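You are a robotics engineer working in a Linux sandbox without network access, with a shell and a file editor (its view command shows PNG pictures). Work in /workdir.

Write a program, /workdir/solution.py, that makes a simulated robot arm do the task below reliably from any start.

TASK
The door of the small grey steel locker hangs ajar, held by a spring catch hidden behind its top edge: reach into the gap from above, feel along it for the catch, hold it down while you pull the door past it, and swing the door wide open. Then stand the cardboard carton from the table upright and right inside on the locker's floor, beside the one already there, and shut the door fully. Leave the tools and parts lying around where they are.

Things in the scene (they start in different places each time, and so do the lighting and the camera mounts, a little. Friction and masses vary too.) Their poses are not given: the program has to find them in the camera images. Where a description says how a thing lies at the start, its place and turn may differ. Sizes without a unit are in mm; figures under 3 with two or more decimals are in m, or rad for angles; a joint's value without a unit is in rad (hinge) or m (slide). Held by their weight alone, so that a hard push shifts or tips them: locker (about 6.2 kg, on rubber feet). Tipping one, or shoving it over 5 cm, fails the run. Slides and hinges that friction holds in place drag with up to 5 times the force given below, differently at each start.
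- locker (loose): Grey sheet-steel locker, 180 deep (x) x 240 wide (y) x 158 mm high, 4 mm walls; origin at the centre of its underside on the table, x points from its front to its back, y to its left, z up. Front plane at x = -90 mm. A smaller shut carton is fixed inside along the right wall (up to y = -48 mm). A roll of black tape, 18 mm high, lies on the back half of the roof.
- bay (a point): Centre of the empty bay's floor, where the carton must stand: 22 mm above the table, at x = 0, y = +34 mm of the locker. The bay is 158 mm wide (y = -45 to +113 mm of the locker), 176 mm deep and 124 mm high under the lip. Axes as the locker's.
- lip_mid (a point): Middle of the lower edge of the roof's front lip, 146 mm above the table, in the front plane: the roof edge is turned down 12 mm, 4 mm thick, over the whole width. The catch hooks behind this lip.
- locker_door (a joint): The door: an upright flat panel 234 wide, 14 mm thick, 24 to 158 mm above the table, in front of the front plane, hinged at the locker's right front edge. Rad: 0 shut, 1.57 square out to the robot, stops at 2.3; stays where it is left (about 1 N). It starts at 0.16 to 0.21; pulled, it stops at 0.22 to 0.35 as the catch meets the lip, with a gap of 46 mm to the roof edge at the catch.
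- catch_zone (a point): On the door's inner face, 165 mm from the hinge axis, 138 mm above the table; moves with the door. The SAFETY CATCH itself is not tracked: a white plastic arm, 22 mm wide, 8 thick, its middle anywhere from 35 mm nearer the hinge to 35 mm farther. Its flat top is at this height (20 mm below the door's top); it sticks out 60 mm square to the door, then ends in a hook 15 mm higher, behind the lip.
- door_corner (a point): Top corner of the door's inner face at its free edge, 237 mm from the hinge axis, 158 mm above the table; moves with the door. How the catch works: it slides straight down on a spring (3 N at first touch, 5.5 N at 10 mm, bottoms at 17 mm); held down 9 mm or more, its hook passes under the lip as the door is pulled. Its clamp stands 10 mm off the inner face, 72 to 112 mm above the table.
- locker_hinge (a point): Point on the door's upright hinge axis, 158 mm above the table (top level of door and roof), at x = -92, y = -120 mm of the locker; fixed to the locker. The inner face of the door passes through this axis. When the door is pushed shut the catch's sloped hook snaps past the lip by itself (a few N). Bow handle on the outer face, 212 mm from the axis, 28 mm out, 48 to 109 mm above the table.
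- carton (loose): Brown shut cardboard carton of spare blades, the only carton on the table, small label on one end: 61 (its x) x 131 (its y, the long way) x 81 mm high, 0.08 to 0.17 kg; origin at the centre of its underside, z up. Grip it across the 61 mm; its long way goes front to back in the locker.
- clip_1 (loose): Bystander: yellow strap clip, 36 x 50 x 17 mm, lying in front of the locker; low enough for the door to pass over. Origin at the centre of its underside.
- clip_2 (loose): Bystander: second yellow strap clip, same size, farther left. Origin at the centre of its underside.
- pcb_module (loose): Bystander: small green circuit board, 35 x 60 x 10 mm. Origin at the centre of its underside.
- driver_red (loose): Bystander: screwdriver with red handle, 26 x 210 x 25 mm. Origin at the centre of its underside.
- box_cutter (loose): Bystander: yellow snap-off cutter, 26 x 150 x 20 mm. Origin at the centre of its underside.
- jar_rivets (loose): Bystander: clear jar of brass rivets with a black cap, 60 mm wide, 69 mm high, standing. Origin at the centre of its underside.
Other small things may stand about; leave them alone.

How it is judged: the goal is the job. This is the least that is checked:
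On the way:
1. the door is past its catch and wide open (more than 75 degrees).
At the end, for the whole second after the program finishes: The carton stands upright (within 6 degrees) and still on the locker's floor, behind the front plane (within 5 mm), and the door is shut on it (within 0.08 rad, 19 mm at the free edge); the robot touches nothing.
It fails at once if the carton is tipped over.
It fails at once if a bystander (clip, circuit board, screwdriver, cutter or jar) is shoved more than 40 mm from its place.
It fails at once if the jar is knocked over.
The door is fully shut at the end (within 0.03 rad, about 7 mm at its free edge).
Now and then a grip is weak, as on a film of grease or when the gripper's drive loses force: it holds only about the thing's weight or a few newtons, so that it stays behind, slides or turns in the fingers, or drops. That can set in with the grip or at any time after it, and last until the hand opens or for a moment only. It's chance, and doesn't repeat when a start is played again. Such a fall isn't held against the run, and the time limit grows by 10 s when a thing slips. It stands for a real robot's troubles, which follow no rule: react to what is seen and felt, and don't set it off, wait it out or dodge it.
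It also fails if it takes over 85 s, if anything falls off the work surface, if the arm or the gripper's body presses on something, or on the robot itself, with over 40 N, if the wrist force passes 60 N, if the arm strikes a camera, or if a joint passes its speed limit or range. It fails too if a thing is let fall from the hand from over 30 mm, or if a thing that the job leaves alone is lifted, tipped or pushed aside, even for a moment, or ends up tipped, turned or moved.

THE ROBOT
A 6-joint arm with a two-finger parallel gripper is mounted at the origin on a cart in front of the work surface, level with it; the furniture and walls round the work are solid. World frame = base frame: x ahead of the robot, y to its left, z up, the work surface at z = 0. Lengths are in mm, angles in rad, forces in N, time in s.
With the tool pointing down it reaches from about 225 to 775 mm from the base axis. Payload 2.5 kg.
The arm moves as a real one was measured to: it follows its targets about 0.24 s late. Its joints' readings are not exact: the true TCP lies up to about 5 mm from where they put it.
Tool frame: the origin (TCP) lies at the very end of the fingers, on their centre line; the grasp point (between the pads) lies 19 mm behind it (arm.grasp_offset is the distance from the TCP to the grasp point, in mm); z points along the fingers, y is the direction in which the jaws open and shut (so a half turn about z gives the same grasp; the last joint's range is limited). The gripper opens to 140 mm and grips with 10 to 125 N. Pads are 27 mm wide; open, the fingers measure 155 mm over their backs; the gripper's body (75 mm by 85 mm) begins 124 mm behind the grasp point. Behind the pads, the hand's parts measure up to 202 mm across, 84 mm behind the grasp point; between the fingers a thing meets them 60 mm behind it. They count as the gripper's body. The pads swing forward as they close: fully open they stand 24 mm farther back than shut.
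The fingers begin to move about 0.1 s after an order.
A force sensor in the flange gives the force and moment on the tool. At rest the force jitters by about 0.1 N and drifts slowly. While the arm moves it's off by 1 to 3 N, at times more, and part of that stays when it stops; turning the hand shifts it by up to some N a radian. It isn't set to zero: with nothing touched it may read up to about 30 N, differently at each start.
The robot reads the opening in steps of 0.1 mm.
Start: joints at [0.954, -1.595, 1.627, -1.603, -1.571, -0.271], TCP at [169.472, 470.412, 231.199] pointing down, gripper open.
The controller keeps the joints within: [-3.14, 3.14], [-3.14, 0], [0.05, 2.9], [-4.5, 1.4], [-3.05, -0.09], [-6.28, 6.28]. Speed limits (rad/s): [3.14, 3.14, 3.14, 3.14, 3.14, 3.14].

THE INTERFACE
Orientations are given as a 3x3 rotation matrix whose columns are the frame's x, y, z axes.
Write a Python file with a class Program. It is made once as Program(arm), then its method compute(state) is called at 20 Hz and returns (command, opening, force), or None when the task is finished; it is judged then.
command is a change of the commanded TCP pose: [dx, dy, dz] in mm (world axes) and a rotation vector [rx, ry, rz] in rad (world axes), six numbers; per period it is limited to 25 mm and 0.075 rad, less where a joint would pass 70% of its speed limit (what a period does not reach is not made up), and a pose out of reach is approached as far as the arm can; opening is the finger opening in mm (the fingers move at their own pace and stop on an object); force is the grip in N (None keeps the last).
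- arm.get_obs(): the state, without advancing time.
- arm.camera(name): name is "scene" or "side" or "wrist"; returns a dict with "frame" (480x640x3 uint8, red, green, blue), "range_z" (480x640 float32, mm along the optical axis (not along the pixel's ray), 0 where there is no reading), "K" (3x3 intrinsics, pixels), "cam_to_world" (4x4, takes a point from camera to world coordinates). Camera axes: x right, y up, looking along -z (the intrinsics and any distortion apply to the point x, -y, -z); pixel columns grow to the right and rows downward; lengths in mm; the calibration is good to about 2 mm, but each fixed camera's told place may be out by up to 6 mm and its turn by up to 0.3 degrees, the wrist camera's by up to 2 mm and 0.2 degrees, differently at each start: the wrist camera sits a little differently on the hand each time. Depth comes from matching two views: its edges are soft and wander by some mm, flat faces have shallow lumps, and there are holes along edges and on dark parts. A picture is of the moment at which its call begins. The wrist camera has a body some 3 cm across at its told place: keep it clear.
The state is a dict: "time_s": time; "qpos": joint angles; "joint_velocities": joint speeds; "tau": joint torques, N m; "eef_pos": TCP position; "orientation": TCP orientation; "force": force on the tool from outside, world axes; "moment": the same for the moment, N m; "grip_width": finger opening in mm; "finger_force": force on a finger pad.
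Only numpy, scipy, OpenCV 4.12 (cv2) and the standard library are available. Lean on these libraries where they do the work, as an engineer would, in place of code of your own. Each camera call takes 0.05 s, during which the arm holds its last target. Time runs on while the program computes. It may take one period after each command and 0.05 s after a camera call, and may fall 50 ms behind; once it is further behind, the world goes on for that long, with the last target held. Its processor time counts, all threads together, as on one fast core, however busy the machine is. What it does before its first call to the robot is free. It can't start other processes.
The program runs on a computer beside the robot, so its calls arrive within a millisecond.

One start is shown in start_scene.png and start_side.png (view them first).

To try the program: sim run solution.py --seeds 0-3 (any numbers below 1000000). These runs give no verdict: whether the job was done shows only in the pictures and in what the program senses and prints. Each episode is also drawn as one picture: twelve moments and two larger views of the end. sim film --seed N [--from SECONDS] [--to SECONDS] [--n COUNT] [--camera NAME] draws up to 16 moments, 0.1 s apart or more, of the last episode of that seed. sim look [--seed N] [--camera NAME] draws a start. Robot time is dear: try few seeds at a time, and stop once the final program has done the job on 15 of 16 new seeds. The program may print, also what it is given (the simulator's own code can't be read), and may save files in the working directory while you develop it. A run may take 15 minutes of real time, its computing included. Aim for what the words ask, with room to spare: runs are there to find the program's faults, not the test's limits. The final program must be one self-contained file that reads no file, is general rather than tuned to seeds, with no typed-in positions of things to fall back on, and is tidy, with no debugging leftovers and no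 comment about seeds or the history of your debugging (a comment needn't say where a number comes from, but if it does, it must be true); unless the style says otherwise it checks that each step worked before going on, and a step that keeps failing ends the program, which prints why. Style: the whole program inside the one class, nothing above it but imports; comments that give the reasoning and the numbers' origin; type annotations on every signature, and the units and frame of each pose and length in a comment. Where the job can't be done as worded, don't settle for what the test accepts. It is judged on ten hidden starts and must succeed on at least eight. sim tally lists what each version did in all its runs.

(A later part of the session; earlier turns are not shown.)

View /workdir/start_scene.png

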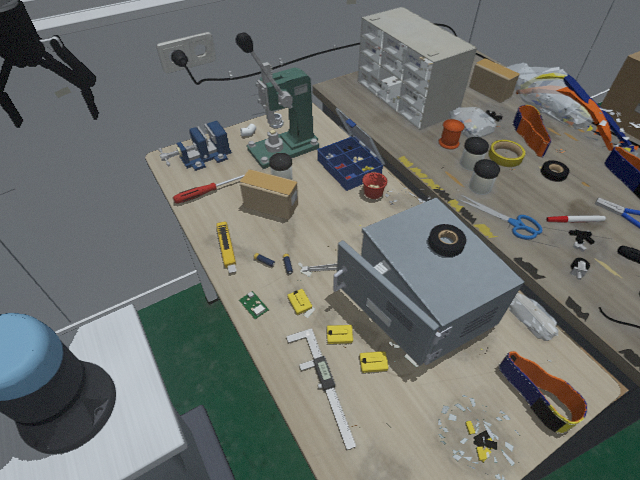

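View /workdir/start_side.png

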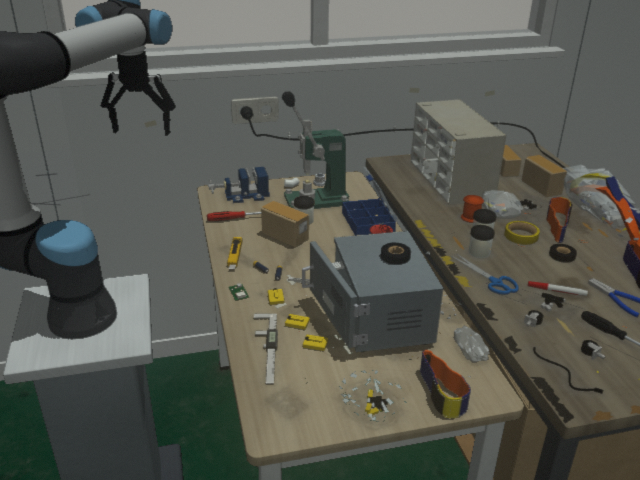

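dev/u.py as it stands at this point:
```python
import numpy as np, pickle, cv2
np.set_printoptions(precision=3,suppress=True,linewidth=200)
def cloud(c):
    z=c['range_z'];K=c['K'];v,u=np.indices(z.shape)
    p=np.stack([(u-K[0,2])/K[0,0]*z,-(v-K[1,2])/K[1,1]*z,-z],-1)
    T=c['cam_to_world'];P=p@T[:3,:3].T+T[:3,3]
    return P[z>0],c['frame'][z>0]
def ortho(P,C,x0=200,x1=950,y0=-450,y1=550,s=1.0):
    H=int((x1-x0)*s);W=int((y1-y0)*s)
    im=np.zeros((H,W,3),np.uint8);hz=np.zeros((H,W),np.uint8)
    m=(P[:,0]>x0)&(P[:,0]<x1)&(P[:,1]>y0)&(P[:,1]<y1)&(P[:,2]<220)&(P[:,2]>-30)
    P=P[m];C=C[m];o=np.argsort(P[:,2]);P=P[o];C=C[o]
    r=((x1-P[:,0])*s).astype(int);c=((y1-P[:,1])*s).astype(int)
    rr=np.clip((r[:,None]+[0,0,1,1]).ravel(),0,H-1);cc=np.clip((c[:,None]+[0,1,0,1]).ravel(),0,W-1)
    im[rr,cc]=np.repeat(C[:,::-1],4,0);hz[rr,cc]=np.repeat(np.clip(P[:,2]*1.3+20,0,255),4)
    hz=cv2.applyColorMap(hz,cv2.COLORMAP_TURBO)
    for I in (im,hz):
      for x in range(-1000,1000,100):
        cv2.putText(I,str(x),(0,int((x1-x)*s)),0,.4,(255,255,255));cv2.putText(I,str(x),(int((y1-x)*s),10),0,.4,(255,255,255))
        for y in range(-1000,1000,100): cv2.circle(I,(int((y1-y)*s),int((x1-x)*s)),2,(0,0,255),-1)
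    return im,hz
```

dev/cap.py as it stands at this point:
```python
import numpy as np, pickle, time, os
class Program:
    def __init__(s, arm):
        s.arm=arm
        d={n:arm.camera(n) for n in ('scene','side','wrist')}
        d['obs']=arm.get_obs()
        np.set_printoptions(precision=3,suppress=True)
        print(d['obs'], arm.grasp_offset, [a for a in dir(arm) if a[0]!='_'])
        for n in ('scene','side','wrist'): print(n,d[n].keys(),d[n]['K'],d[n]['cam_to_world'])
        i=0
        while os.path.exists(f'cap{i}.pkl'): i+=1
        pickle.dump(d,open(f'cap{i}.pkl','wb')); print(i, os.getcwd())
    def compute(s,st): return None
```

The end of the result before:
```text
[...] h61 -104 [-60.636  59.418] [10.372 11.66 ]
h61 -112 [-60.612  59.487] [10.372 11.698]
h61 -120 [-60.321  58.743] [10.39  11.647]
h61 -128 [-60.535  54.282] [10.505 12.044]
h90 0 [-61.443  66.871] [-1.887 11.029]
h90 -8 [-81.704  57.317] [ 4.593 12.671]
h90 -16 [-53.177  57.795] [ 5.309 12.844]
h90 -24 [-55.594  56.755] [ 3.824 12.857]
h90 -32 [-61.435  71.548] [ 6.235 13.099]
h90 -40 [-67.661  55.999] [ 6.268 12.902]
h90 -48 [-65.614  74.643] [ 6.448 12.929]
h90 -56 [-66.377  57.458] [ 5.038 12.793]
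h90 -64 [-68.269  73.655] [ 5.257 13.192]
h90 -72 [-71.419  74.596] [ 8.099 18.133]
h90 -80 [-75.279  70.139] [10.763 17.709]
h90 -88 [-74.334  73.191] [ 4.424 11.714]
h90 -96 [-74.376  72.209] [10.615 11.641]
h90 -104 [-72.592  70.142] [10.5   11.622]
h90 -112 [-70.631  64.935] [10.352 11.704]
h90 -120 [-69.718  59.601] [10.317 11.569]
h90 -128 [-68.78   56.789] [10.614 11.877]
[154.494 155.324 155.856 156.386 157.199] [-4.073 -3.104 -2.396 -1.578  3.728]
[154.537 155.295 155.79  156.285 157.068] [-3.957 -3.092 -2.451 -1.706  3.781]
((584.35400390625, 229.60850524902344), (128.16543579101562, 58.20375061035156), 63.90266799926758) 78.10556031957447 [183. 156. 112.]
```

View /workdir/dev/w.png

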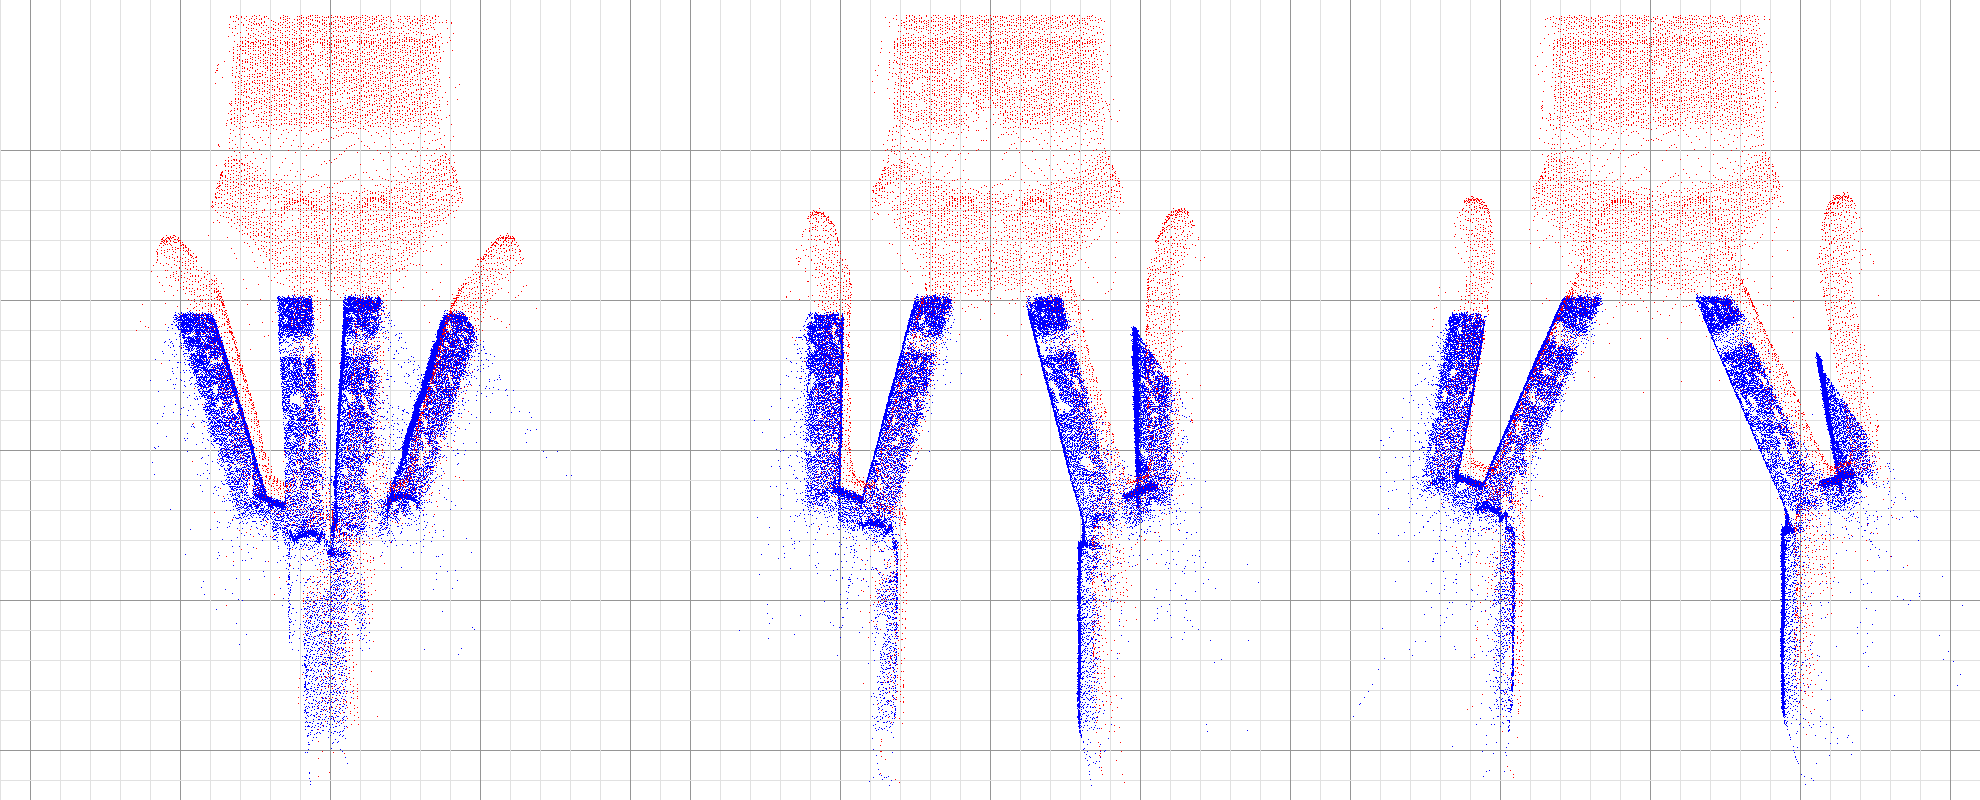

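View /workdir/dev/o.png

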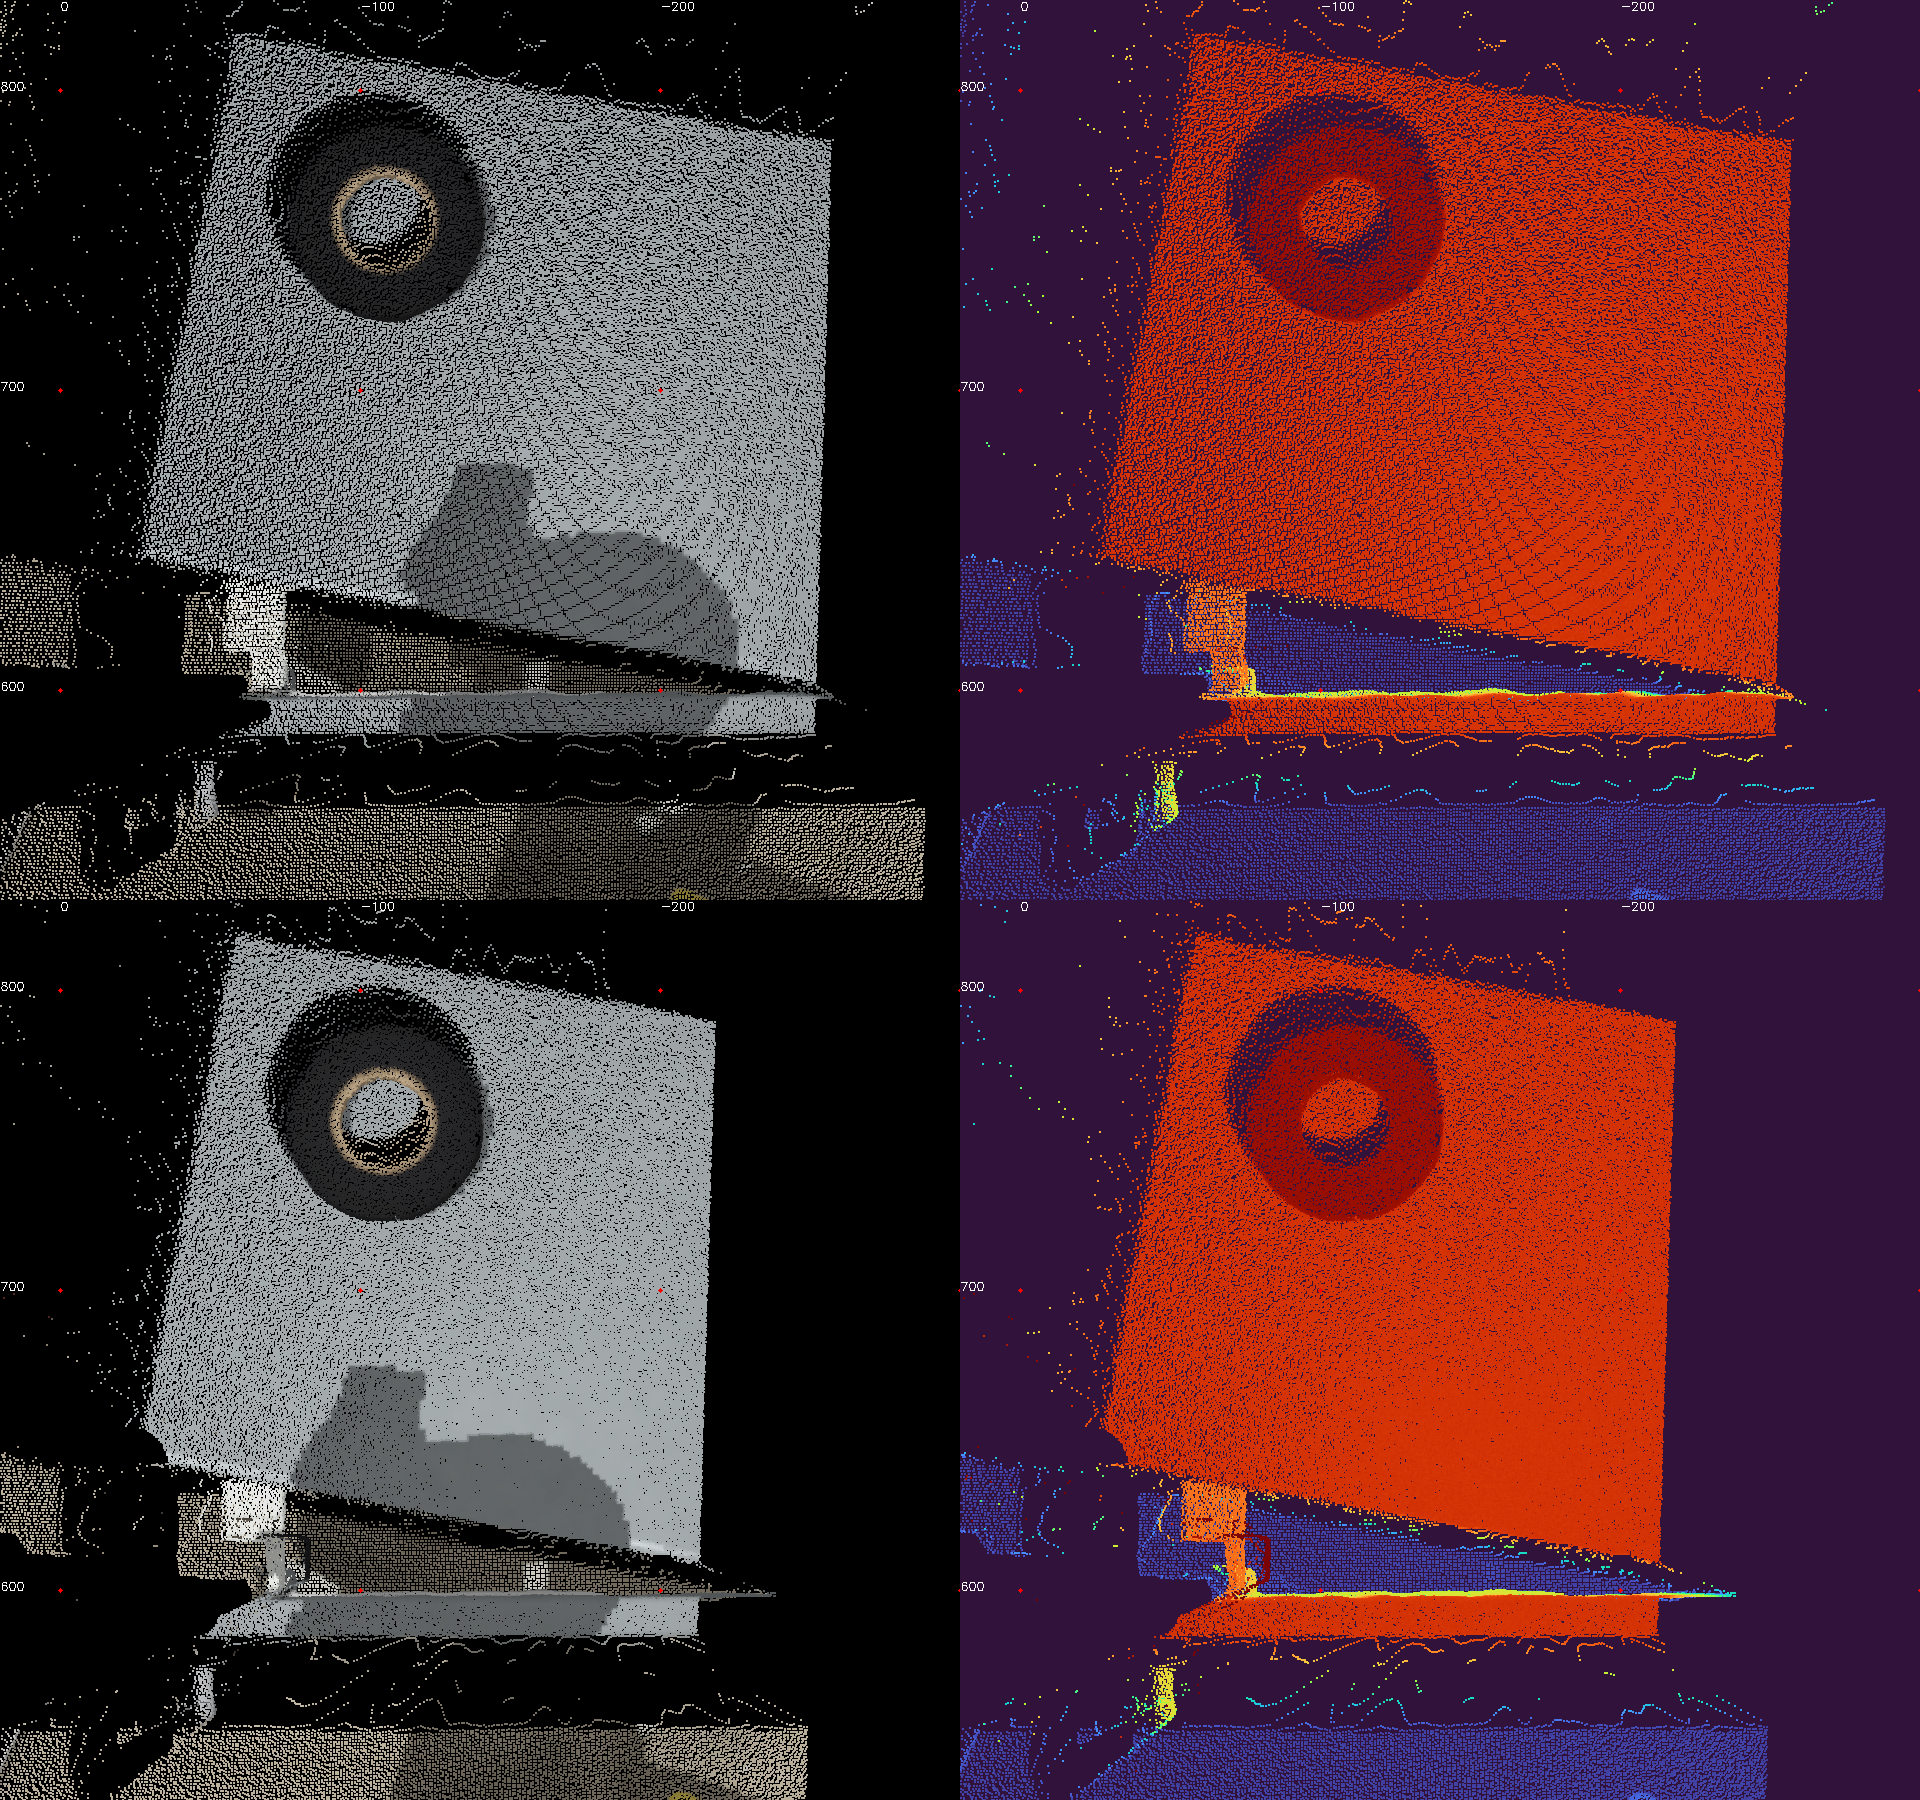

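```bash
cd /workdir; cat > solution.py <<'E'
from typing import Any, Callable, Generator, Optional

import cv2
import numpy as np
from scipy import ndimage, optimize
from scipy.spatial.transform import Rotation


class Program:
    """Unlatch and open the locker, stand the carton in it, and shut the door.

    The shut fingertips work the catch and the door from above. The hand is too tall to follow
    the carton under the roof, so it leans back, stands the carton on the front of the locker's
    floor, and slides it the rest of the way with the fingertips.

    Units are mm, rad, N and s. A pose is a 4x4 matrix, in the world frame unless said otherwise.
      locker frame: as in the task (centre of the underside, x to the back, y to the left).
      door frame:   on the hinge axis at table level, y along the door, x out of its inner face.
      carton frame: centre of the underside, z up, and x the LONG way, away from the hand.
    Each step is a generator that yields one TCP command per control period.
    """

    class Failed(Exception):
        """A step did not work and cannot be put right."""

    Step = Generator[np.ndarray, None, Any]

    PERIOD = 0.05  # s

    # Sizes given by the task, mm; heights are above the table.
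    FRONT_X, LEFT_Y, HINGE_X = -90.0, 120.0, -92.0  # locker frame
    BAY_Y, BAY_HALF = 34.0, 79.0  # locker frame: the bay's centre line and half width
    ROOF_Z, LIP_Z, FLOOR_Z, CATCH_Z = 158.0, 146.0, 22.0, 138.0
    DOOR_THICK = 14.0
    CATCH_NEAR, CATCH_FAR = 130.0, 200.0  # door frame y: range of the catch's middle
    CARTON = np.array([131.0, 61.0, 81.0])  # carton frame x, y, z
    TIP_HALF = 7.5  # half thickness of the shut fingertips: (155 - 140) / 2
    REACH = 775.0  # from the base axis

    # Choices.
    PRESS = 13.0  # mm: midway between the 9 that free the hook and the 17 where the catch bottoms
    WIDE_OPEN = 1.85  # rad: past square, which swings the catch's arm out of the hand's way
    STAGE_X = -185.0  # mm, locker frame: a carton turning here (radius 72) misses the locker
    JAWS_CLEAR = 88.0  # mm: 13 to spare on each side of the carton
    GRIP = 50.0  # N: ample for the carton's 1.7 N, also when it is held off its centre
    GRIP_Z = 42.0  # mm, carton frame: TCP height that keeps the carton's top off the knuckles
    HOVER = 7.0  # mm between carton and locker floor on the way in
    EDGE_LOSS = 1.5  # mm that soft depth edges take off an outline in the wrist camera

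    def __init__(self, arm: Any) -> None:
        self.arm = arm
        self.state = arm.get_obs()
        self.target = self.tcp()  # commanded TCP pose
        self.opening = 0.0  # commanded jaw opening, mm
        self.locker = np.eye(4)  # locker pose, as last measured
        self.door_angle = 0.0  # rad, as last measured
        self.tall = np.empty((0, 3))  # world points, mm, of things that the wrist could strike
        self.job = self.run()

    def compute(self, state: dict) -> Optional[tuple[np.ndarray, float, float]]:
        self.state = state
        try:
            return next(self.job), self.opening, self.GRIP
        except StopIteration:
            self.say("done")
        except self.Failed as reason:
            self.say(f"giving up: {reason}")
        return None

    def say(self, text: str) -> None:
        print(f"{self.state['time_s']:5.1f} s  {text}")

    def run(self) -> Step:
        carton_near = self.survey()
        yield from self.open_door()
        yield from self.stow_carton(carton_near)
        yield from self.shut_door()

    # ------------------------------------------------------------------ geometry

    @staticmethod
    def frame(x: float = 0.0, y: float = 0.0, z: float = 0.0, yaw: float = 0.0) -> np.ndarray:
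        """Upright pose at (x, y, z) mm, turned by yaw rad, in whatever frame it is applied to."""
        c, s = np.cos(yaw), np.sin(yaw)
        return np.array([[c, -s, 0, x], [s, c, 0, y], [0, 0, 1, z], [0, 0, 0, 1.0]])

    @staticmethod
    def hand(lean: float = 0.0) -> np.ndarray:
        """Tool pointing down, camera on the +x side, wrist leaning back to -x by lean rad."""
        c, s = np.cos(lean), np.sin(lean)
        return np.array([[c, 0, s, 0], [0, -1, 0, 0], [s, 0, -c, 0], [0, 0, 0, 1.0]])

    @staticmethod
    def local(pose: np.ndarray, points: np.ndarray) -> np.ndarray:
        """World points (..., 3), mm, expressed in the frame of pose."""
        return (points - pose[:3, 3]) @ pose[:3, :3]

    @staticmethod
    def yaw(pose: np.ndarray) -> float:
        return float(np.arctan2(pose[1, 0], pose[0, 0]))

    @staticmethod
    def within(points: np.ndarray, low: Any, high: Any) -> np.ndarray:
        """Mask of the points inside the box with corners low and high (mm, the points' frame)."""
        return ((points > low) & (points < high)).all(axis=-1)

    def door(self, angle: float) -> np.ndarray:
        """Pose of the door frame with the door at angle rad."""
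        return self.locker @ self.frame(self.HINGE_X, -self.LEFT_Y, 0, angle)

    def at_door(self, angle: float, x: float, y: float, z: float) -> np.ndarray:
        """TCP pose at (x, y, z) mm of the door frame: fingers flat to it, camera hinge-side."""
        return self.door(angle) @ self.frame(x, y, z, -np.pi / 2) @ self.hand()

    # -------------------------------------------------------------------- motion

    def tcp(self) -> np.ndarray:
        pose = self.frame(*self.state["eef_pos"])
        pose[:3, :3] = self.state["orientation"]
        return pose

    def force(self) -> np.ndarray:
        """Wrist force, N, in tool axes, where the sensor's offset stays put as the hand turns."""
        return self.state["force"] @ self.state["orientation"]

    def rest(self, seconds: float) -> Step:
        """Hold still; returns the mean force meanwhile (N, tool axes)."""
        forces = []
        for _ in range(round(seconds / self.PERIOD)):
            yield np.zeros(6)
            forces.append(self.force())
        return np.mean(forces, axis=0)

    def resisted(self, limit: float) -> Callable[[], bool]:
        """A stop condition: the force has changed by over limit N from what it is now."""
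        zero = self.force()
        return lambda: bool(np.linalg.norm(self.force() - zero) > limit)

    def command(self, pose: np.ndarray) -> np.ndarray:
        """The command that takes the TCP target to pose."""
        turn = Rotation.from_matrix(pose[:3, :3] @ self.target[:3, :3].T).as_rotvec()
        shift = pose[:3, 3] - self.target[:3, 3]
        self.target = pose
        return np.concatenate([shift, turn])

    def follow(self, path: Callable[[float], np.ndarray], seconds: float,
               stop: Optional[Callable[[], bool]] = None, settle: float = 0.5) -> Step:
        """Ease the TCP along path(0..1); returns False if stop cut it short.

        The arm runs 0.24 s late, so it takes about twice that (settle, s) to come to rest.
        """
        count = max(2, int(np.ceil(seconds / self.PERIOD)))
        shares = (1 - np.cos(np.linspace(0, np.pi, count + 1)[1:])) / 2
        sent = [self.target]
        for share in [*shares, *[1.0] * round(settle / self.PERIOD)]:
            sent.append(path(share))
            yield self.command(sent[-1])
            if stop is not None and stop():
                # Take back the five periods by which the target leads the arm.
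                for pose in sent[-2:-7:-1]:
                    yield self.command(pose)
                yield from self.rest(0.2)
                return False
        return True

    def move(self, goal: np.ndarray, speed: float = 250.0,
             stop: Optional[Callable[[], bool]] = None, settle: float = 0.5) -> Step:
        """Straight move to the TCP pose goal at a mean speed in mm/s; returns as follow does.

        Yaw and lean are blended separately: a held carton stays level and the wrist never winds
        up. A mean 0.85 rad/s peaks at 1.34, under the controller's limit of 1.5 rad/s.
        """
        down = self.hand()[:3, :3]
        start, end = (np.r_[p[:3, 3], Rotation.from_matrix(p[:3, :3] @ down).as_euler("ZYX")]
                      for p in (self.target, goal))

        def path(share: float) -> np.ndarray:
            now = start + share * (end - start)
            pose = self.frame(*now[:3])
            pose[:3, :3] = Rotation.from_euler("ZYX", now[3:]).as_matrix() @ down
            return pose

        length, turn = np.linalg.norm((end - start).reshape(2, 3), axis=1)
        return (yield from self.follow(path, max(length / speed, turn / 0.85, 0.3), stop, settle))

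    def shift(self, offset: Any, speed: float = 200.0, settle: float = 0.5) -> Step:
        """Move by offset (mm, world axes) without turning."""
        yield from self.move(self.frame(*offset) @ self.target, speed, settle=settle)

    def rise(self, settle: float = 0.5) -> Step:
        """Go straight up until the fingertips are 60 mm over the roof, 42 over its tape roll."""
        yield from self.shift([0, 0, self.ROOF_Z + 60 - self.target[2, 3]], settle=settle)

    def swing(self, turn: float, rate: float, limit: float, settle: float = 0.4) -> Step:
        """Turn the hand about the hinge axis (rad, mean rad/s); False if limit N resisted it."""
        held = np.linalg.inv(self.door(0)) @ self.target
        return (yield from self.follow(lambda share: self.door(share * turn) @ held,
                                       abs(turn) / rate, self.resisted(limit), settle))

    # ---------------------------------------------------------------- perception

    def view(self, camera: str = "wrist") -> tuple[np.ndarray, np.ndarray]:
        """A picture as world points (480x640x3, mm, NaN where unsure) and a mask of its brown."""
        shot = self.arm.camera(camera)
        depth = cv2.medianBlur(shot["range_z"], 5)
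        # Pixels on a depth step hang in the air between the two surfaces.
        step = cv2.morphologyEx(depth, cv2.MORPH_GRADIENT, np.ones((3, 3), np.uint8))
        depth[(depth == 0) | (step > 0.025 * depth)] = np.nan
        (fx, _, cx), (_, fy, cy), _ = shot["K"]
        row, col = np.indices(depth.shape)
        rays = np.dstack([(col - cx) / fx, (cy - row) / fy, -np.ones(depth.shape)])
        pose = shot["cam_to_world"]
        points = (rays * depth[..., None]) @ pose[:3, :3].T + pose[:3, 3]
        hsv = cv2.cvtColor(shot["frame"], cv2.COLOR_RGB2HSV)
        # Cardboard shows a hue near 18 and a saturation near 100; steel and fingers are grey.
        return points, cv2.inRange(hsv, (8, 50, 40), (26, 190, 255)) > 0

    @staticmethod
    def largest(mask: np.ndarray) -> np.ndarray:
        """The largest connected patch of an image mask."""
        labels, count = ndimage.label(mask)
        return labels == 1 + np.argmax(np.bincount(labels.ravel())[1:]) if count else mask > 0

    def survey(self) -> np.ndarray:
        """Place things roughly with the fixed camera; returns the carton's world x, y in mm."""
        points, brown = self.view("scene")
        self.measure_locker(points, first=True)
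        # Whatever is higher than the tape roll, short of the arm itself, which waits farther back.
        self.tall = points[(points[..., 2] > self.ROOF_Z + 30)
                           & (points[..., 0] > self.target[0, 3] + 200)][::3]
        top = self.largest(brown & (np.abs(points[..., 2] - self.CARTON[2]) < 12)
                           & (np.linalg.norm(points[..., :2], axis=-1) < self.REACH))
        if top.sum() < 100:
            raise self.Failed("no carton in sight")
        return points[top][:, :2].mean(axis=0)

    def measure_locker(self, points: np.ndarray, first: bool = False) -> None:
        """Fit the roof's outline to world points and keep the locker's pose.

        Fitted in a wrist picture, the pose shares the joint readings' error, which then cancels.
        """
        points = points[np.abs(points[..., 2] - self.ROOF_Z) < 12]
        points = points[self.within(points[:, :2], (0, -500), (self.REACH + 120, 500))]
        if len(points) < 2000:
            raise self.Failed("the locker's roof is not in sight")
        height = np.median(points[:, 2])
        # A top view with 1 mm cells; opening it by 21 mm wipes out the 14 mm door.
        corner = np.array([0.0, -500.0])
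        cells = np.rint(points[np.abs(points[:, 2] - height) < 4, :2] - corner).astype(int)
        grid = np.zeros((1001, 1001), np.uint8)
        grid[cells[:, 0], cells[:, 1]] = 1
        for operation, size in ((cv2.MORPH_CLOSE, 7), (cv2.MORPH_OPEN, 21)):
            grid = cv2.morphologyEx(grid, operation, np.ones((size, size), np.uint8))
        roof = self.largest(grid).astype(np.uint8)
        if roof.sum() < 10000:
            raise self.Failed("too little of the locker's roof is in sight")
        if first:
            centre, sides, degrees = cv2.minAreaRect(np.argwhere(roof).astype(np.float32))
            short_way = np.radians(degrees + 90 * (sides[0] > sides[1]))
            self.locker = self.frame(*(corner + centre), 0, np.arctan(np.tan(short_way)))
        outside = (cv2.distanceTransform(1 - roof, cv2.DIST_L2, 5)
                   - cv2.distanceTransform(roof, cv2.DIST_L2, 5))
        # Front, back and left edges (locker frame), without the part where the door joins on.
        outline = np.array([(self.FRONT_X, y) for y in range(-50, 111, 4)]
                           + [(-self.FRONT_X, y) for y in range(-50, 111, 8)]
                           + [(x, self.LEFT_Y) for x in range(-80, 41, 4)])

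        def misfit(guess: np.ndarray) -> np.ndarray:
            placed = outline @ self.frame(yaw=guess[2])[:2, :2].T + guess[:2] - corner
            return ndimage.map_coordinates(outside, placed.T, float, order=1) - self.EDGE_LOSS

        fit = optimize.least_squares(misfit, [*self.locker[:2, 3], self.yaw(self.locker)],
                                     x_scale=[1, 1, 0.01], loss="cauchy", f_scale=2.0)
        if np.median(np.abs(fit.fun)) > 5:
            raise self.Failed("what is in sight does not match the locker's roof")
        self.locker = self.frame(fit.x[0], fit.x[1], height - self.ROOF_Z, fit.x[2])

    def measure_door(self, points: np.ndarray) -> None:
        """Keep the door's angle, read from its top's outer edge, which shows even when shut."""
        x, y, _ = self.local(self.door(0), points[
            np.abs(points[..., 2] - self.locker[2, 3] - self.ROOF_Z) < 4]).T
        radius, angle = np.hypot(x, y), np.arctan2(-x, y)
        readings = []
        for ring in range(80, 230, 10):
            on_ring = angle[(np.abs(radius - ring) < 5) & (angle > 0)]
            if len(on_ring) > 40:
                readings.append(np.percentile(on_ring, 99)
                                - np.arcsin((self.DOOR_THICK - self.EDGE_LOSS) / ring))
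        if len(readings) < 3:
            raise self.Failed("the door is not in sight")
        self.door_angle = float(np.median(readings))

    def find_carton(self, points: np.ndarray, brown: np.ndarray) -> Optional[np.ndarray]:
        """The carton's pose from its top face in a wrist picture, tilt included, or None."""
        # The table is brownish too, but low; the locker's own carton is right of the bay.
        other = self.within(self.local(self.locker, points), (self.FRONT_X, -self.LEFT_Y, 0),
                            (-self.FRONT_X, self.BAY_Y - self.BAY_HALF + 3, self.ROOF_Z))
        brown = brown & (points[..., 2] > 45) & ~other
        normals = np.cross(np.roll(points, -4, 0) - np.roll(points, 4, 0),
                           np.roll(points, -4, 1) - np.roll(points, 4, 1))
        core = self.largest(brown & (normals[..., 2] > 0.75 * np.linalg.norm(normals, axis=-1)))
        if core.sum() < 1500:
            return None
        centre = points[core].mean(axis=0)
        up = np.linalg.eigh(np.cov(points[core].T))[1][:, 0]
        plane = self.frame(*centre)
        plane[:3, :3] = Rotation.align_vectors([up * np.sign(up[2])], [[0, 0, 1]])[0].as_matrix()
        flat = self.local(plane, points[brown & ndimage.binary_dilation(core, iterations=8)])
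        middle, sides, degrees = cv2.minAreaRect(flat[np.abs(flat[:, 2]) < 3, :2].astype("f4"))
        if abs(min(sides) - self.CARTON[1]) > 10 or max(sides) > self.CARTON[0] + 10:
            return None
        pose = plane @ self.frame(*middle, -self.CARTON[2],
                                  np.radians(degrees + 90 * (sides[0] < sides[1])))
        if pose[:3, 0] @ self.target[:3, 0] < 0:
            pose = pose @ self.frame(yaw=np.pi)
        # Any length that is missing is at the far end, under the roof.
        hidden = max(0.0, self.CARTON[0] - 2 * self.EDGE_LOSS - max(sides))
        return pose @ self.frame(x=hidden / 2)

    # ------------------------------------------------------------------ the door

    def open_door(self) -> Step:
        for deeper in (0.0, 2.0, 3.5):  # mm more on the catch after each failure
            # From here the camera looks straight into the gap, and the fingers hide none of it.
            yield from self.move(self.at_door(0, 0, 210, self.ROOF_Z + 120), settle=0.6)
            points, _ = self.view()
            self.measure_locker(points)
            self.measure_door(points)
            self.say(f"locker at {self.locker[:2, 3].round()} mm, turned "
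                     f"{self.yaw(self.locker):.2f} rad, door at {self.door_angle:.3f} rad")
            yield from self.unlatch_and_swing(self.catch_spots(points), self.PRESS + deeper)
            yield from self.rise()
            self.measure_door(self.view()[0])
            self.say(f"door pulled to {self.door_angle:.2f} rad")
            if self.door_angle > self.WIDE_OPEN - 0.2:
                return
        raise self.Failed("the door does not come open")

    def catch_spots(self, points: np.ndarray) -> list[float]:
        """Where to feel for the catch (door frame y, mm), starting with any glimpse of it."""
        # Steps of 17.5 mm cannot miss a 22 mm catch with a 27 mm finger.
        spots = list(np.linspace(self.CATCH_FAR, self.CATCH_NEAR, 5))
        gap = self.local(self.door(self.door_angle), points)
        seen = gap[self.within(gap, (5, self.CATCH_NEAR - 16, self.CATCH_Z - 4),
                               (18, self.CATCH_FAR + 16, self.CATCH_Z + 4))]
        return [float(np.median(seen[:, 1]))] + spots if len(seen) > 50 else spots

    def unlatch_and_swing(self, spots: list[float], depth: float) -> Step:
        """Feel for the catch at spots, hold it depth mm down, and pull the door wide open."""
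        # Enter near the free edge, where the gap is 33 mm or more, to halfway down to the catch.
        entry, skim = 210.0, (self.ROOF_Z + self.CATCH_Z) / 2 - 1  # door frame y and z
        angle, off = self.door_angle, self.TIP_HALF + 9  # off: door frame x
        yield from self.move(self.at_door(angle, off, entry, self.ROOF_Z + 12), settle=0.3)
        if not (yield from self.move(self.at_door(angle, off, entry, skim), 35,
                                     self.resisted(8), 0.3)):
            self.say("the fingers missed the gap")
            return
        for spot in spots:
            # Widen the gap at the spot to 38 mm: room to press, with the hook (46) still slack.
            angle = max(angle, 36 / spot)
            along = self.local(self.door(angle), self.target[:3, 3])[1]
            yield from self.move(self.at_door(angle, self.TIP_HALF, along, skim), 35,
                                 self.resisted(15), 0.3)
            yield from self.move(self.at_door(angle, self.TIP_HALF + 6, spot, skim), 80)
            free = yield from self.rest(0.15)
            yield from self.move(self.at_door(angle, self.TIP_HALF + 6, spot, self.CATCH_Z - depth),
                                 22, self.resisted(14), 0.4)
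            spring = (free - (yield from self.rest(0.15)))[2]
            self.say(f"felt {spring:.1f} N at {spot:.0f} mm from the hinge")
            if spring > 3:  # the spring gives about 6 N at this depth
                break
        else:
            return
        # Slowly until the hook is 30 mm further out, well past the lip.
        past = 30 / spot
        if not (yield from self.swing(past, 0.15, 18, settle=0.1)):
            self.say("the hook is still caught")
            yield from self.swing(-0.04, 0.15, 30)
            return
        yield from self.swing(self.WIDE_OPEN - angle - past, 0.6, 25)

    def shut_door(self) -> Step:
        # Push the outer face at door frame y = 175, z = 135: inboard of the handle and above it.
        touch, along, height = -self.DOOR_THICK - self.TIP_HALF, 175.0, 135.0
        yield from self.rise(settle=0.1)
        for _ in range(3):
            angle = self.door_angle
            yield from self.move(self.at_door(angle, touch - 18, along, self.ROOF_Z + 60))
            self.measure_door(self.view()[0])
            angle = self.door_angle
            if (yield from self.move(self.at_door(angle, touch - 18, along, height), 100,
                                     self.resisted(12), 0.1)):
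                yield from self.move(self.at_door(angle, touch, along, height), 50, settle=0.1)
                # Briskly to where the hook nears the lip, gently while it snaps past, then a
                # creep, aimed 6 mm beyond shut, until the frame stops the door.
                for goal, rate, limit in ((0.45, 0.65, 25), (0.04, 0.3, 22), (-0.035, 0.03, 10)):
                    if goal < angle:
                        if not (yield from self.swing(goal - angle, rate, limit)):
                            break
                        angle = goal
                yield from self.shift(-10 * self.door(angle)[:3, 0], settle=0.2)
            yield from self.rise(settle=0.0)
            yield from self.move(self.at_door(0, 0, 210, self.ROOF_Z + 120), 150, settle=0.7)
            points, _ = self.view()
            self.measure_locker(points)
            self.measure_door(points)
            self.say(f"door pushed to {self.door_angle:.3f} rad, "
                     f"locker at {self.locker[:2, 3].round()} mm")
            if self.door_angle < 0.015:  # half of what the task allows
                return
        raise self.Failed("the door does not shut")

    # ---------------------------------------------------------------- the carton

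    def stow_carton(self, near: np.ndarray) -> Step:
        """Get the carton, last seen near world x, y (mm), into the bay, afresh after each slip."""
        for _ in range(4):
            carton, obstacles = yield from self.look_for_carton(near)
            if not self.on_locker_floor(carton):
                carton = yield from self.transfer(carton, obstacles)
            if carton is not None and self.on_locker_floor(carton):
                yield from self.slide_home(carton)
                return
            near = self.target[:2, 3]
            yield from self.rise(settle=0.1)
        raise self.Failed("the carton does not get into the locker")

    def look_for_carton(self, near: np.ndarray) -> Step:
        """Look down near world x, y; returns the carton's pose and all else as world points."""
        for back in (80, 150, 20):  # mm: the picture is centred ahead of the fingers
            yield from self.move(self.frame(near[0] - back, near[1], self.ROOF_Z + 70)
                                 @ self.hand(), settle=0.6)
            points, brown = self.view()
            carton = self.find_carton(points, brown)
            if carton is not None:
                points = points[::2, ::2]
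                points = points[(points[..., 2] > 8) & (points[..., 2] < self.ROOF_Z + 30)]
                size = self.CARTON / (2, 2, 1) + 7
                own = self.within(self.local(carton, points), -size, size)
                return carton, np.vstack([points[~own], self.tall])
        raise self.Failed("no upright carton in sight")

    def on_locker_floor(self, carton: np.ndarray) -> bool:
        """Whether the carton stands level on the bay's floor, lengthwise, its centre inside."""
        pose = np.linalg.inv(self.locker) @ carton
        return bool(self.within(pose[:3, 3], (self.FRONT_X, self.BAY_Y - 40, self.FLOOR_Z - 9),
                                (-self.FRONT_X, self.BAY_Y + 40, self.FLOOR_Z + 9))
                    and pose[2, 2] > np.cos(0.1) and abs(pose[1, 0]) < 0.3)

    def reach_in(self, lean: float) -> float:
        """How far (mm) behind the front plane the TCP may go with the hand leaning by lean rad.

        The knuckles stand 18.5 mm off the tool axis (from the wrist camera); 8 more are kept
        between them and the lip.
        """
        headroom = self.LIP_Z - (self.FLOOR_Z + self.HOVER + self.GRIP_Z)
        return (headroom * np.sin(lean) - 26.5) / np.cos(lean)

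    def clearance(self, tcp: np.ndarray, obstacles: np.ndarray) -> float:
        """Least distance, mm, from world points to the open hand as it comes down to pose tcp."""
        jaw = self.JAWS_CLEAR / 2
        # Tool frame boxes (centre, half size; mm), from the task's figures and depth pictures of
        # the hand: fingers, linkage, body, camera, and a generous one for the arm's wrist.
        boxes = [((0, 0, -35), (14, jaw + 14, 35)), ((0, 0, -125), (19, jaw + 31, 60)),
                 ((0, 0, -195), (38, 45, 52)), ((84, -22, -224), (25, 45, 25)),
                 ((0, 0, -320), (65, 65, 80))]
        swept = np.vstack([self.local(tcp, obstacles - (0, 0, up)) for up in (0, 40, 80, 120)])
        return min(np.linalg.norm(np.maximum(np.abs(swept - centre) - half, 0), axis=1)
                   .min(initial=np.inf) for centre, half in boxes)

    def plan_grasp(self, carton: np.ndarray, obstacles: np.ndarray) -> tuple[np.ndarray, float]:
        """Choose the end to take the carton from (as its pose) and the hand's lean in rad.

        More lean lets the hand hold the carton nearer its centre, so it wins where there is room.
        """
        options = []
        for end in (carton, carton @ self.frame(yaw=np.pi)):
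            for lean in (0.7, 0.55, 0.4, 0.2):
                tcp = end @ self.grasp(lean)
                # The arm's wrist, 344 mm up the tool axis, must not fold into the shoulder.
                wrist = tcp[:3, 3] - 344 * tcp[:3, 2]
                if abs(self.yaw(end)) < 1.9 and np.hypot(*wrist[:2]) > 280:
                    room = self.clearance(tcp, obstacles[::3])
                    score = min(room, 15) + 10 * lean - abs(self.yaw(end))
                    options.append((score, room, end, lean))
        _, room, end, lean = max(options, key=lambda o: o[0], default=(0, 0, carton, 0))
        if room < 2:
            raise self.Failed("no room for the hand round the carton")
        self.say(f"carton at {end[:2, 3].round()} mm, turned {self.yaw(end):.2f} rad; "
                 f"hand leans {lean} rad with {room:.0f} mm of room")
        return end, lean

    def grasp(self, lean: float) -> np.ndarray:
        """TCP pose in the carton frame that can bring the carton's centre 30 mm into the locker."""
        return self.frame(self.reach_in(lean) - 30, 0, self.GRIP_Z) @ self.hand(lean)

    def holding(self) -> bool:
        return abs(self.state["grip_width"] - self.CARTON[1]) < 8

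    def slip_watch(self, carton: np.ndarray) -> Callable[[], bool]:
        """A stop condition: the carton, gripped at this pose, has left or moved in the hand.

        Held fast, its top keeps its depth in the wrist camera; that is checked every 0.3 s.
        """
        half = self.CARTON / 2 - 8
        top = self.within(self.local(carton, self.view()[0]),
                          (-half[0], -half[1], self.CARTON[2] - 6),
                          (half[0], half[1], self.CARTON[2] + 6))
        gripped = self.arm.camera("wrist")["range_z"][top]
        checked = self.state["time_s"]

        def slipped() -> bool:
            nonlocal checked
            if not self.holding():
                return True
            if self.state["time_s"] < checked + 0.3:
                return False
            checked = self.state["time_s"]
            depth = self.arm.camera("wrist")["range_z"][top]
            change = np.abs(depth - gripped)[(depth > 0) & (gripped > 0)]
            return len(change) < 100 or np.percentile(change, 85) > 7

        return slipped

    def carry_route(self, carton: np.ndarray, obstacles: np.ndarray) -> list[np.ndarray]:
        """Carton poses that lead up, out from beside the locker, and across to face the bay."""
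        x, y, _ = self.local(self.locker, carton[:3, 3])
        lifted = self.frame(*carton[:2, 3], 0, self.yaw(carton))
        out = self.frame(*(min(0.0, self.STAGE_X - x) * self.locker[:3, 0])) @ lifted
        stage = self.locker @ self.frame(self.STAGE_X, self.BAY_Y)
        # Low, so that a dropped carton lands upright, yet 25 mm over whatever it passes. Things
        # higher than the carton (the locker, its door) are gone round, not over.
        under = self.within(self.local(self.locker, obstacles),
                            (min(x, self.STAGE_X) - 80, min(y, self.BAY_Y) - 45, 0),
                            (self.STAGE_X + 80, max(y, self.BAY_Y) + 80, self.CARTON[2]))
        size = self.CARTON / (2, 2, 1) + (8, 8, 0)
        for pose in np.linspace(lifted, out, 6):
            under |= self.within(self.local(pose, obstacles), -size, size)
        height = obstacles[under, 2].max(initial=self.FLOOR_Z) + 25
        return [self.frame(z=height) @ pose for pose in (lifted, out, stage)]

    def transfer(self, carton: np.ndarray, obstacles: np.ndarray) -> Step:
        """Take the carton to the locker's floor; returns its pose as seen there, or None."""
        carton, lean = self.plan_grasp(carton, obstacles)
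        grasp = self.grasp(lean)
        carton = yield from self.pick(carton, grasp)
        if carton is None:
            self.say("the grasp missed")
            yield from self.let_go()
            return None
        slipped = self.slip_watch(carton)
        route = self.carry_route(carton, obstacles)
        for leg, pose in enumerate(route):
            if not (yield from self.move(pose @ grasp, 140 if leg else 60, slipped,
                                         0.1 if leg == 1 else 0.5)):
                self.say("the carton slipped")
                yield from self.put_back([pose @ grasp for pose in route[:leg][::-1]])
                return None
        # One picture shows both roof and carton, so their offset is free of the arm's errors.
        points, brown = self.view()
        self.measure_locker(points)
        held = self.find_carton(points, brown)
        if held is not None:
            grasp = np.linalg.inv(held) @ self.tcp()
        outside, inside = (self.locker @ self.frame(x, self.BAY_Y, self.FLOOR_Z + self.HOVER)
                           @ grasp for x in (self.STAGE_X + 15, self.FRONT_X + 30))
        yield from self.move(outside, 50, settle=0.2)
        bumped = self.resisted(12)
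        if not (yield from self.move(inside, 70, lambda: bumped() or not self.holding())):
            self.say("the carton met something" if self.holding() else "the carton dropped")
            yield from self.put_back([outside] + [pose @ grasp for pose in route[::-1]])
            return None
        yield from self.lower(self.HOVER + 3, 10)
        yield from self.let_go()
        # Back out until the fingertips are 25 mm short of the carton's near end.
        behind = self.FRONT_X + 30 - self.CARTON[0] / 2 - 35
        yield from self.move(self.at_bay(behind, self.BAY_Y, self.FLOOR_Z + self.GRIP_Z), 120)
        return self.find_carton(*self.view())

    def pick(self, carton: np.ndarray, grasp: np.ndarray) -> Step:
        """Grip the carton with the TCP at grasp (carton frame); returns its pose, or None."""
        self.opening = self.JAWS_CLEAR
        yield from self.move(self.frame(z=150) @ carton @ grasp)
        # Look again: the arm's error has changed with the turn of the hand.
        seen = self.find_carton(*self.view())
        if seen is not None and np.linalg.norm(seen[:3, 3] - carton[:3, 3]) < 15:
            carton = seen
        yield from self.move(self.frame(z=60) @ carton @ grasp, 150, settle=0.1)
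        if not (yield from self.move(carton @ grasp, 70, self.resisted(10), 0.4)):
            return None
        # Close at 40 mm/s so that the first pad to arrive does not knock the carton over.
        for self.opening in np.arange(self.JAWS_CLEAR - 10, self.CARTON[1] - 6, -2.0):
            yield np.zeros(6)
        self.opening = 30.0
        yield from self.rest(0.35)
        return carton if self.holding() else None

    def lower(self, drop: float, speed: float) -> Step:
        """Go down by up to drop mm (at mm/s) until the held carton is felt to touch."""
        touched = self.resisted(5)
        yield from self.move(self.frame(z=-drop) @ self.target, speed,
                             lambda: touched() or not self.holding(), 0.3)

    def let_go(self) -> Step:
        """Open gently, so that a carton hanging askew settles between the pads."""
        for self.opening in np.linspace(self.state["grip_width"], self.JAWS_CLEAR, 10):
            yield np.zeros(6)
        yield from self.rest(0.2)

    def put_back(self, way_back: list[np.ndarray]) -> Step:
        """Retrace TCP poses to the clear spot that the carton came from, and free the hand."""
        for pose in way_back:
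            if self.holding():
                yield from self.move(pose, 140, lambda: not self.holding(), 0.3)
        if self.holding():
            yield from self.lower(self.target[2, 3] - self.GRIP_Z, 25)
        yield from self.let_go()
        # Leaving along the tool axis also clears the locker's lip.
        yield from self.shift(-60 * self.target[:3, 2], 100, settle=0.2)

    def at_bay(self, x: float, y: float, z: float) -> np.ndarray:
        """TCP pose at (x, y, z) mm of the locker frame, the hand leaning well off the roof."""
        return self.locker @ self.frame(x, y, z) @ self.hand(0.7)

    def slide_home(self, carton: np.ndarray) -> Step:
        """Push the carton along the floor to the bay's centre and check that it stands there."""
        x, y, _ = self.local(self.locker, carton[:3, 3])
        self.say(f"carton set down at x = {x:.0f}, y = {y:.0f} mm of the locker")
        # Two fingertips 34 mm apart keep it straight, and pushed this low it cannot tip. Their
        # upper corners lead the TCP by 13.5 * cos(0.7) = 10 mm. All in the locker frame.
        lead, height = self.CARTON[0] / 2 + 10, self.FLOOR_Z + 24
        start = min(x - lead - 15, self.FRONT_X - 60)
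        self.opening = 34.0
        yield from self.move(self.at_bay(start, y, self.target[2, 3]), settle=0.0)
        yield from self.move(self.at_bay(start, y, height), 150, settle=0.2)
        for _ in range(2):
            yield from self.move(self.at_bay(-lead, y, height), 45, self.resisted(12), 0.4)
            yield from self.move(self.at_bay(self.FRONT_X - 75, y, height + 10), 130, settle=0.6)
            bay = self.local(self.locker, self.view()[0])
            seen = bay[self.within(bay, (self.FRONT_X - 40, self.BAY_Y - 70, self.FLOOR_Z + 15),
                                   (0, self.BAY_Y + 70, self.LIP_Z - 15))]
            if len(seen) < 500:
                raise self.Failed("the carton is not to be seen in the bay")
            end, top = np.percentile(seen[:, 0], 5), np.percentile(seen[:, 2], 95) - self.FLOOR_Z
            self.say(f"carton {end - self.FRONT_X:.0f} mm behind the front, {top:.0f} mm high")
            if abs(top - self.CARTON[2]) > 8:
                raise self.Failed("the carton does not stand upright in the bay")
            if end > self.FRONT_X + 12:  # centred, it is 24.5 mm behind
                return
        raise self.Failed("the carton does not slide right in")
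E
cat > dev/dbg.txt <<'E'

import pickle
_P=Program
class _Arm:
    def __init__(s,a): s.a=a;s.shots=[];s.keep=False
    def get_obs(s): return s.a.get_obs()
    def camera(s,n):
        c=s.a.camera(n)
        if s.keep: s.shots.append((n,s.p.state,s.p.locker.copy(),s.p.target.copy(),c))
        return c
class Program(_P):
    def __init__(s,arm):
        a=_Arm(arm);a.p=s;s.log=[];super().__init__(a);s.id='%.2f'%abs(s.state['force'][0])
    def view(s,c='wrist'):
        s.arm.keep=True;r=super().view(c);s.arm.keep=False;return r
    def measure_locker(s,*a,**k):
        super().measure_locker(*a,**k);s.say(f'   L {s.locker[:3,3].round(1)} {s.yaw(s.locker):.3f}')
    def find_carton(s,*a):
        r=super().find_carton(*a)
        s.say('   C None' if r is None else f'   C {r[:3,3].round(1)} {s.yaw(r):.3f} up {r[:2,2].round(3)}');return r
    def compute(s,st):
        r=super().compute(st);s.log.append((st,s.target.copy(),s.opening))
        if r is None: pickle.dump((s.log,s.arm.shots),open(f'dev/log_{s.id}.pkl','wb'));print('log',s.id)
        return r
E
cd dev; cat > t.py <<'E'
import sys,time;sys.path.insert(0,'..')
from u import *
from solution import Program
class A:
    def __init__(s,d):s.d=d
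    def get_obs(s):return s.d['obs']
    def camera(s,n):return s.d[n]
for i in (3,2,1,0):
    p=Program(A(pickle.load(open(f'cap{i}.pkl','rb'))));t=time.time();print(p.survey(),p.locker[:3,3],p.yaw(p.locker),len(p.tall),time.time()-t)
D,L=pickle.load(open('ex.pkl','rb'))
p.arm.d=D['a'];P,b=p.view();p.measure_locker(P);p.measure_door(P);print(p.locker[:3,3],p.yaw(p.locker),p.door_angle,p.catch_spots(P))
q=p.local(p.door(p.door_angle),P);m=p.within(q,(-6,60,60),(6,160,150));print(np.median(q[m][:,0]))
p.arm.d=D['c'];t=time.time();print(p.find_carton(*p.view()),time.time()-t)
E
python3 t.py
```

```text
[510.006 190.695] [ 692.492 -163.953   -0.985] -0.15613240426438466 5854 0.301832914352417
[587.642 183.828] [692.674 -28.675  -1.259] 0.1870870253067501 7035 0.2686772346496582
[590.487 118.934] [1400.275 -150.785   -0.128] -0.06750686716105953 7110 0.1968073844909668
[579.844 219.962] [ 701.957 -166.112    2.223] -0.20698786343743977 6080 0.18760347366333008
Traceback (most recent call last):
  File "/workdir/dev/t.py", line 11, in <module>
    p.arm.d=D['a'];P,b=p.view();p.measure_locker(P);p.measure_door(P);print(p.locker[:3,3],p.yaw(p.locker),p.door_angle,p.catch_spots(P))
                                                    ~~~~~~~~~~~~~~^^^
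  File "/workdir/dev/../solution.py", line 290, in measure_door
    raise self.Failed("the door is not in sight")
solution.Program.Failed: the door is not in sight
```

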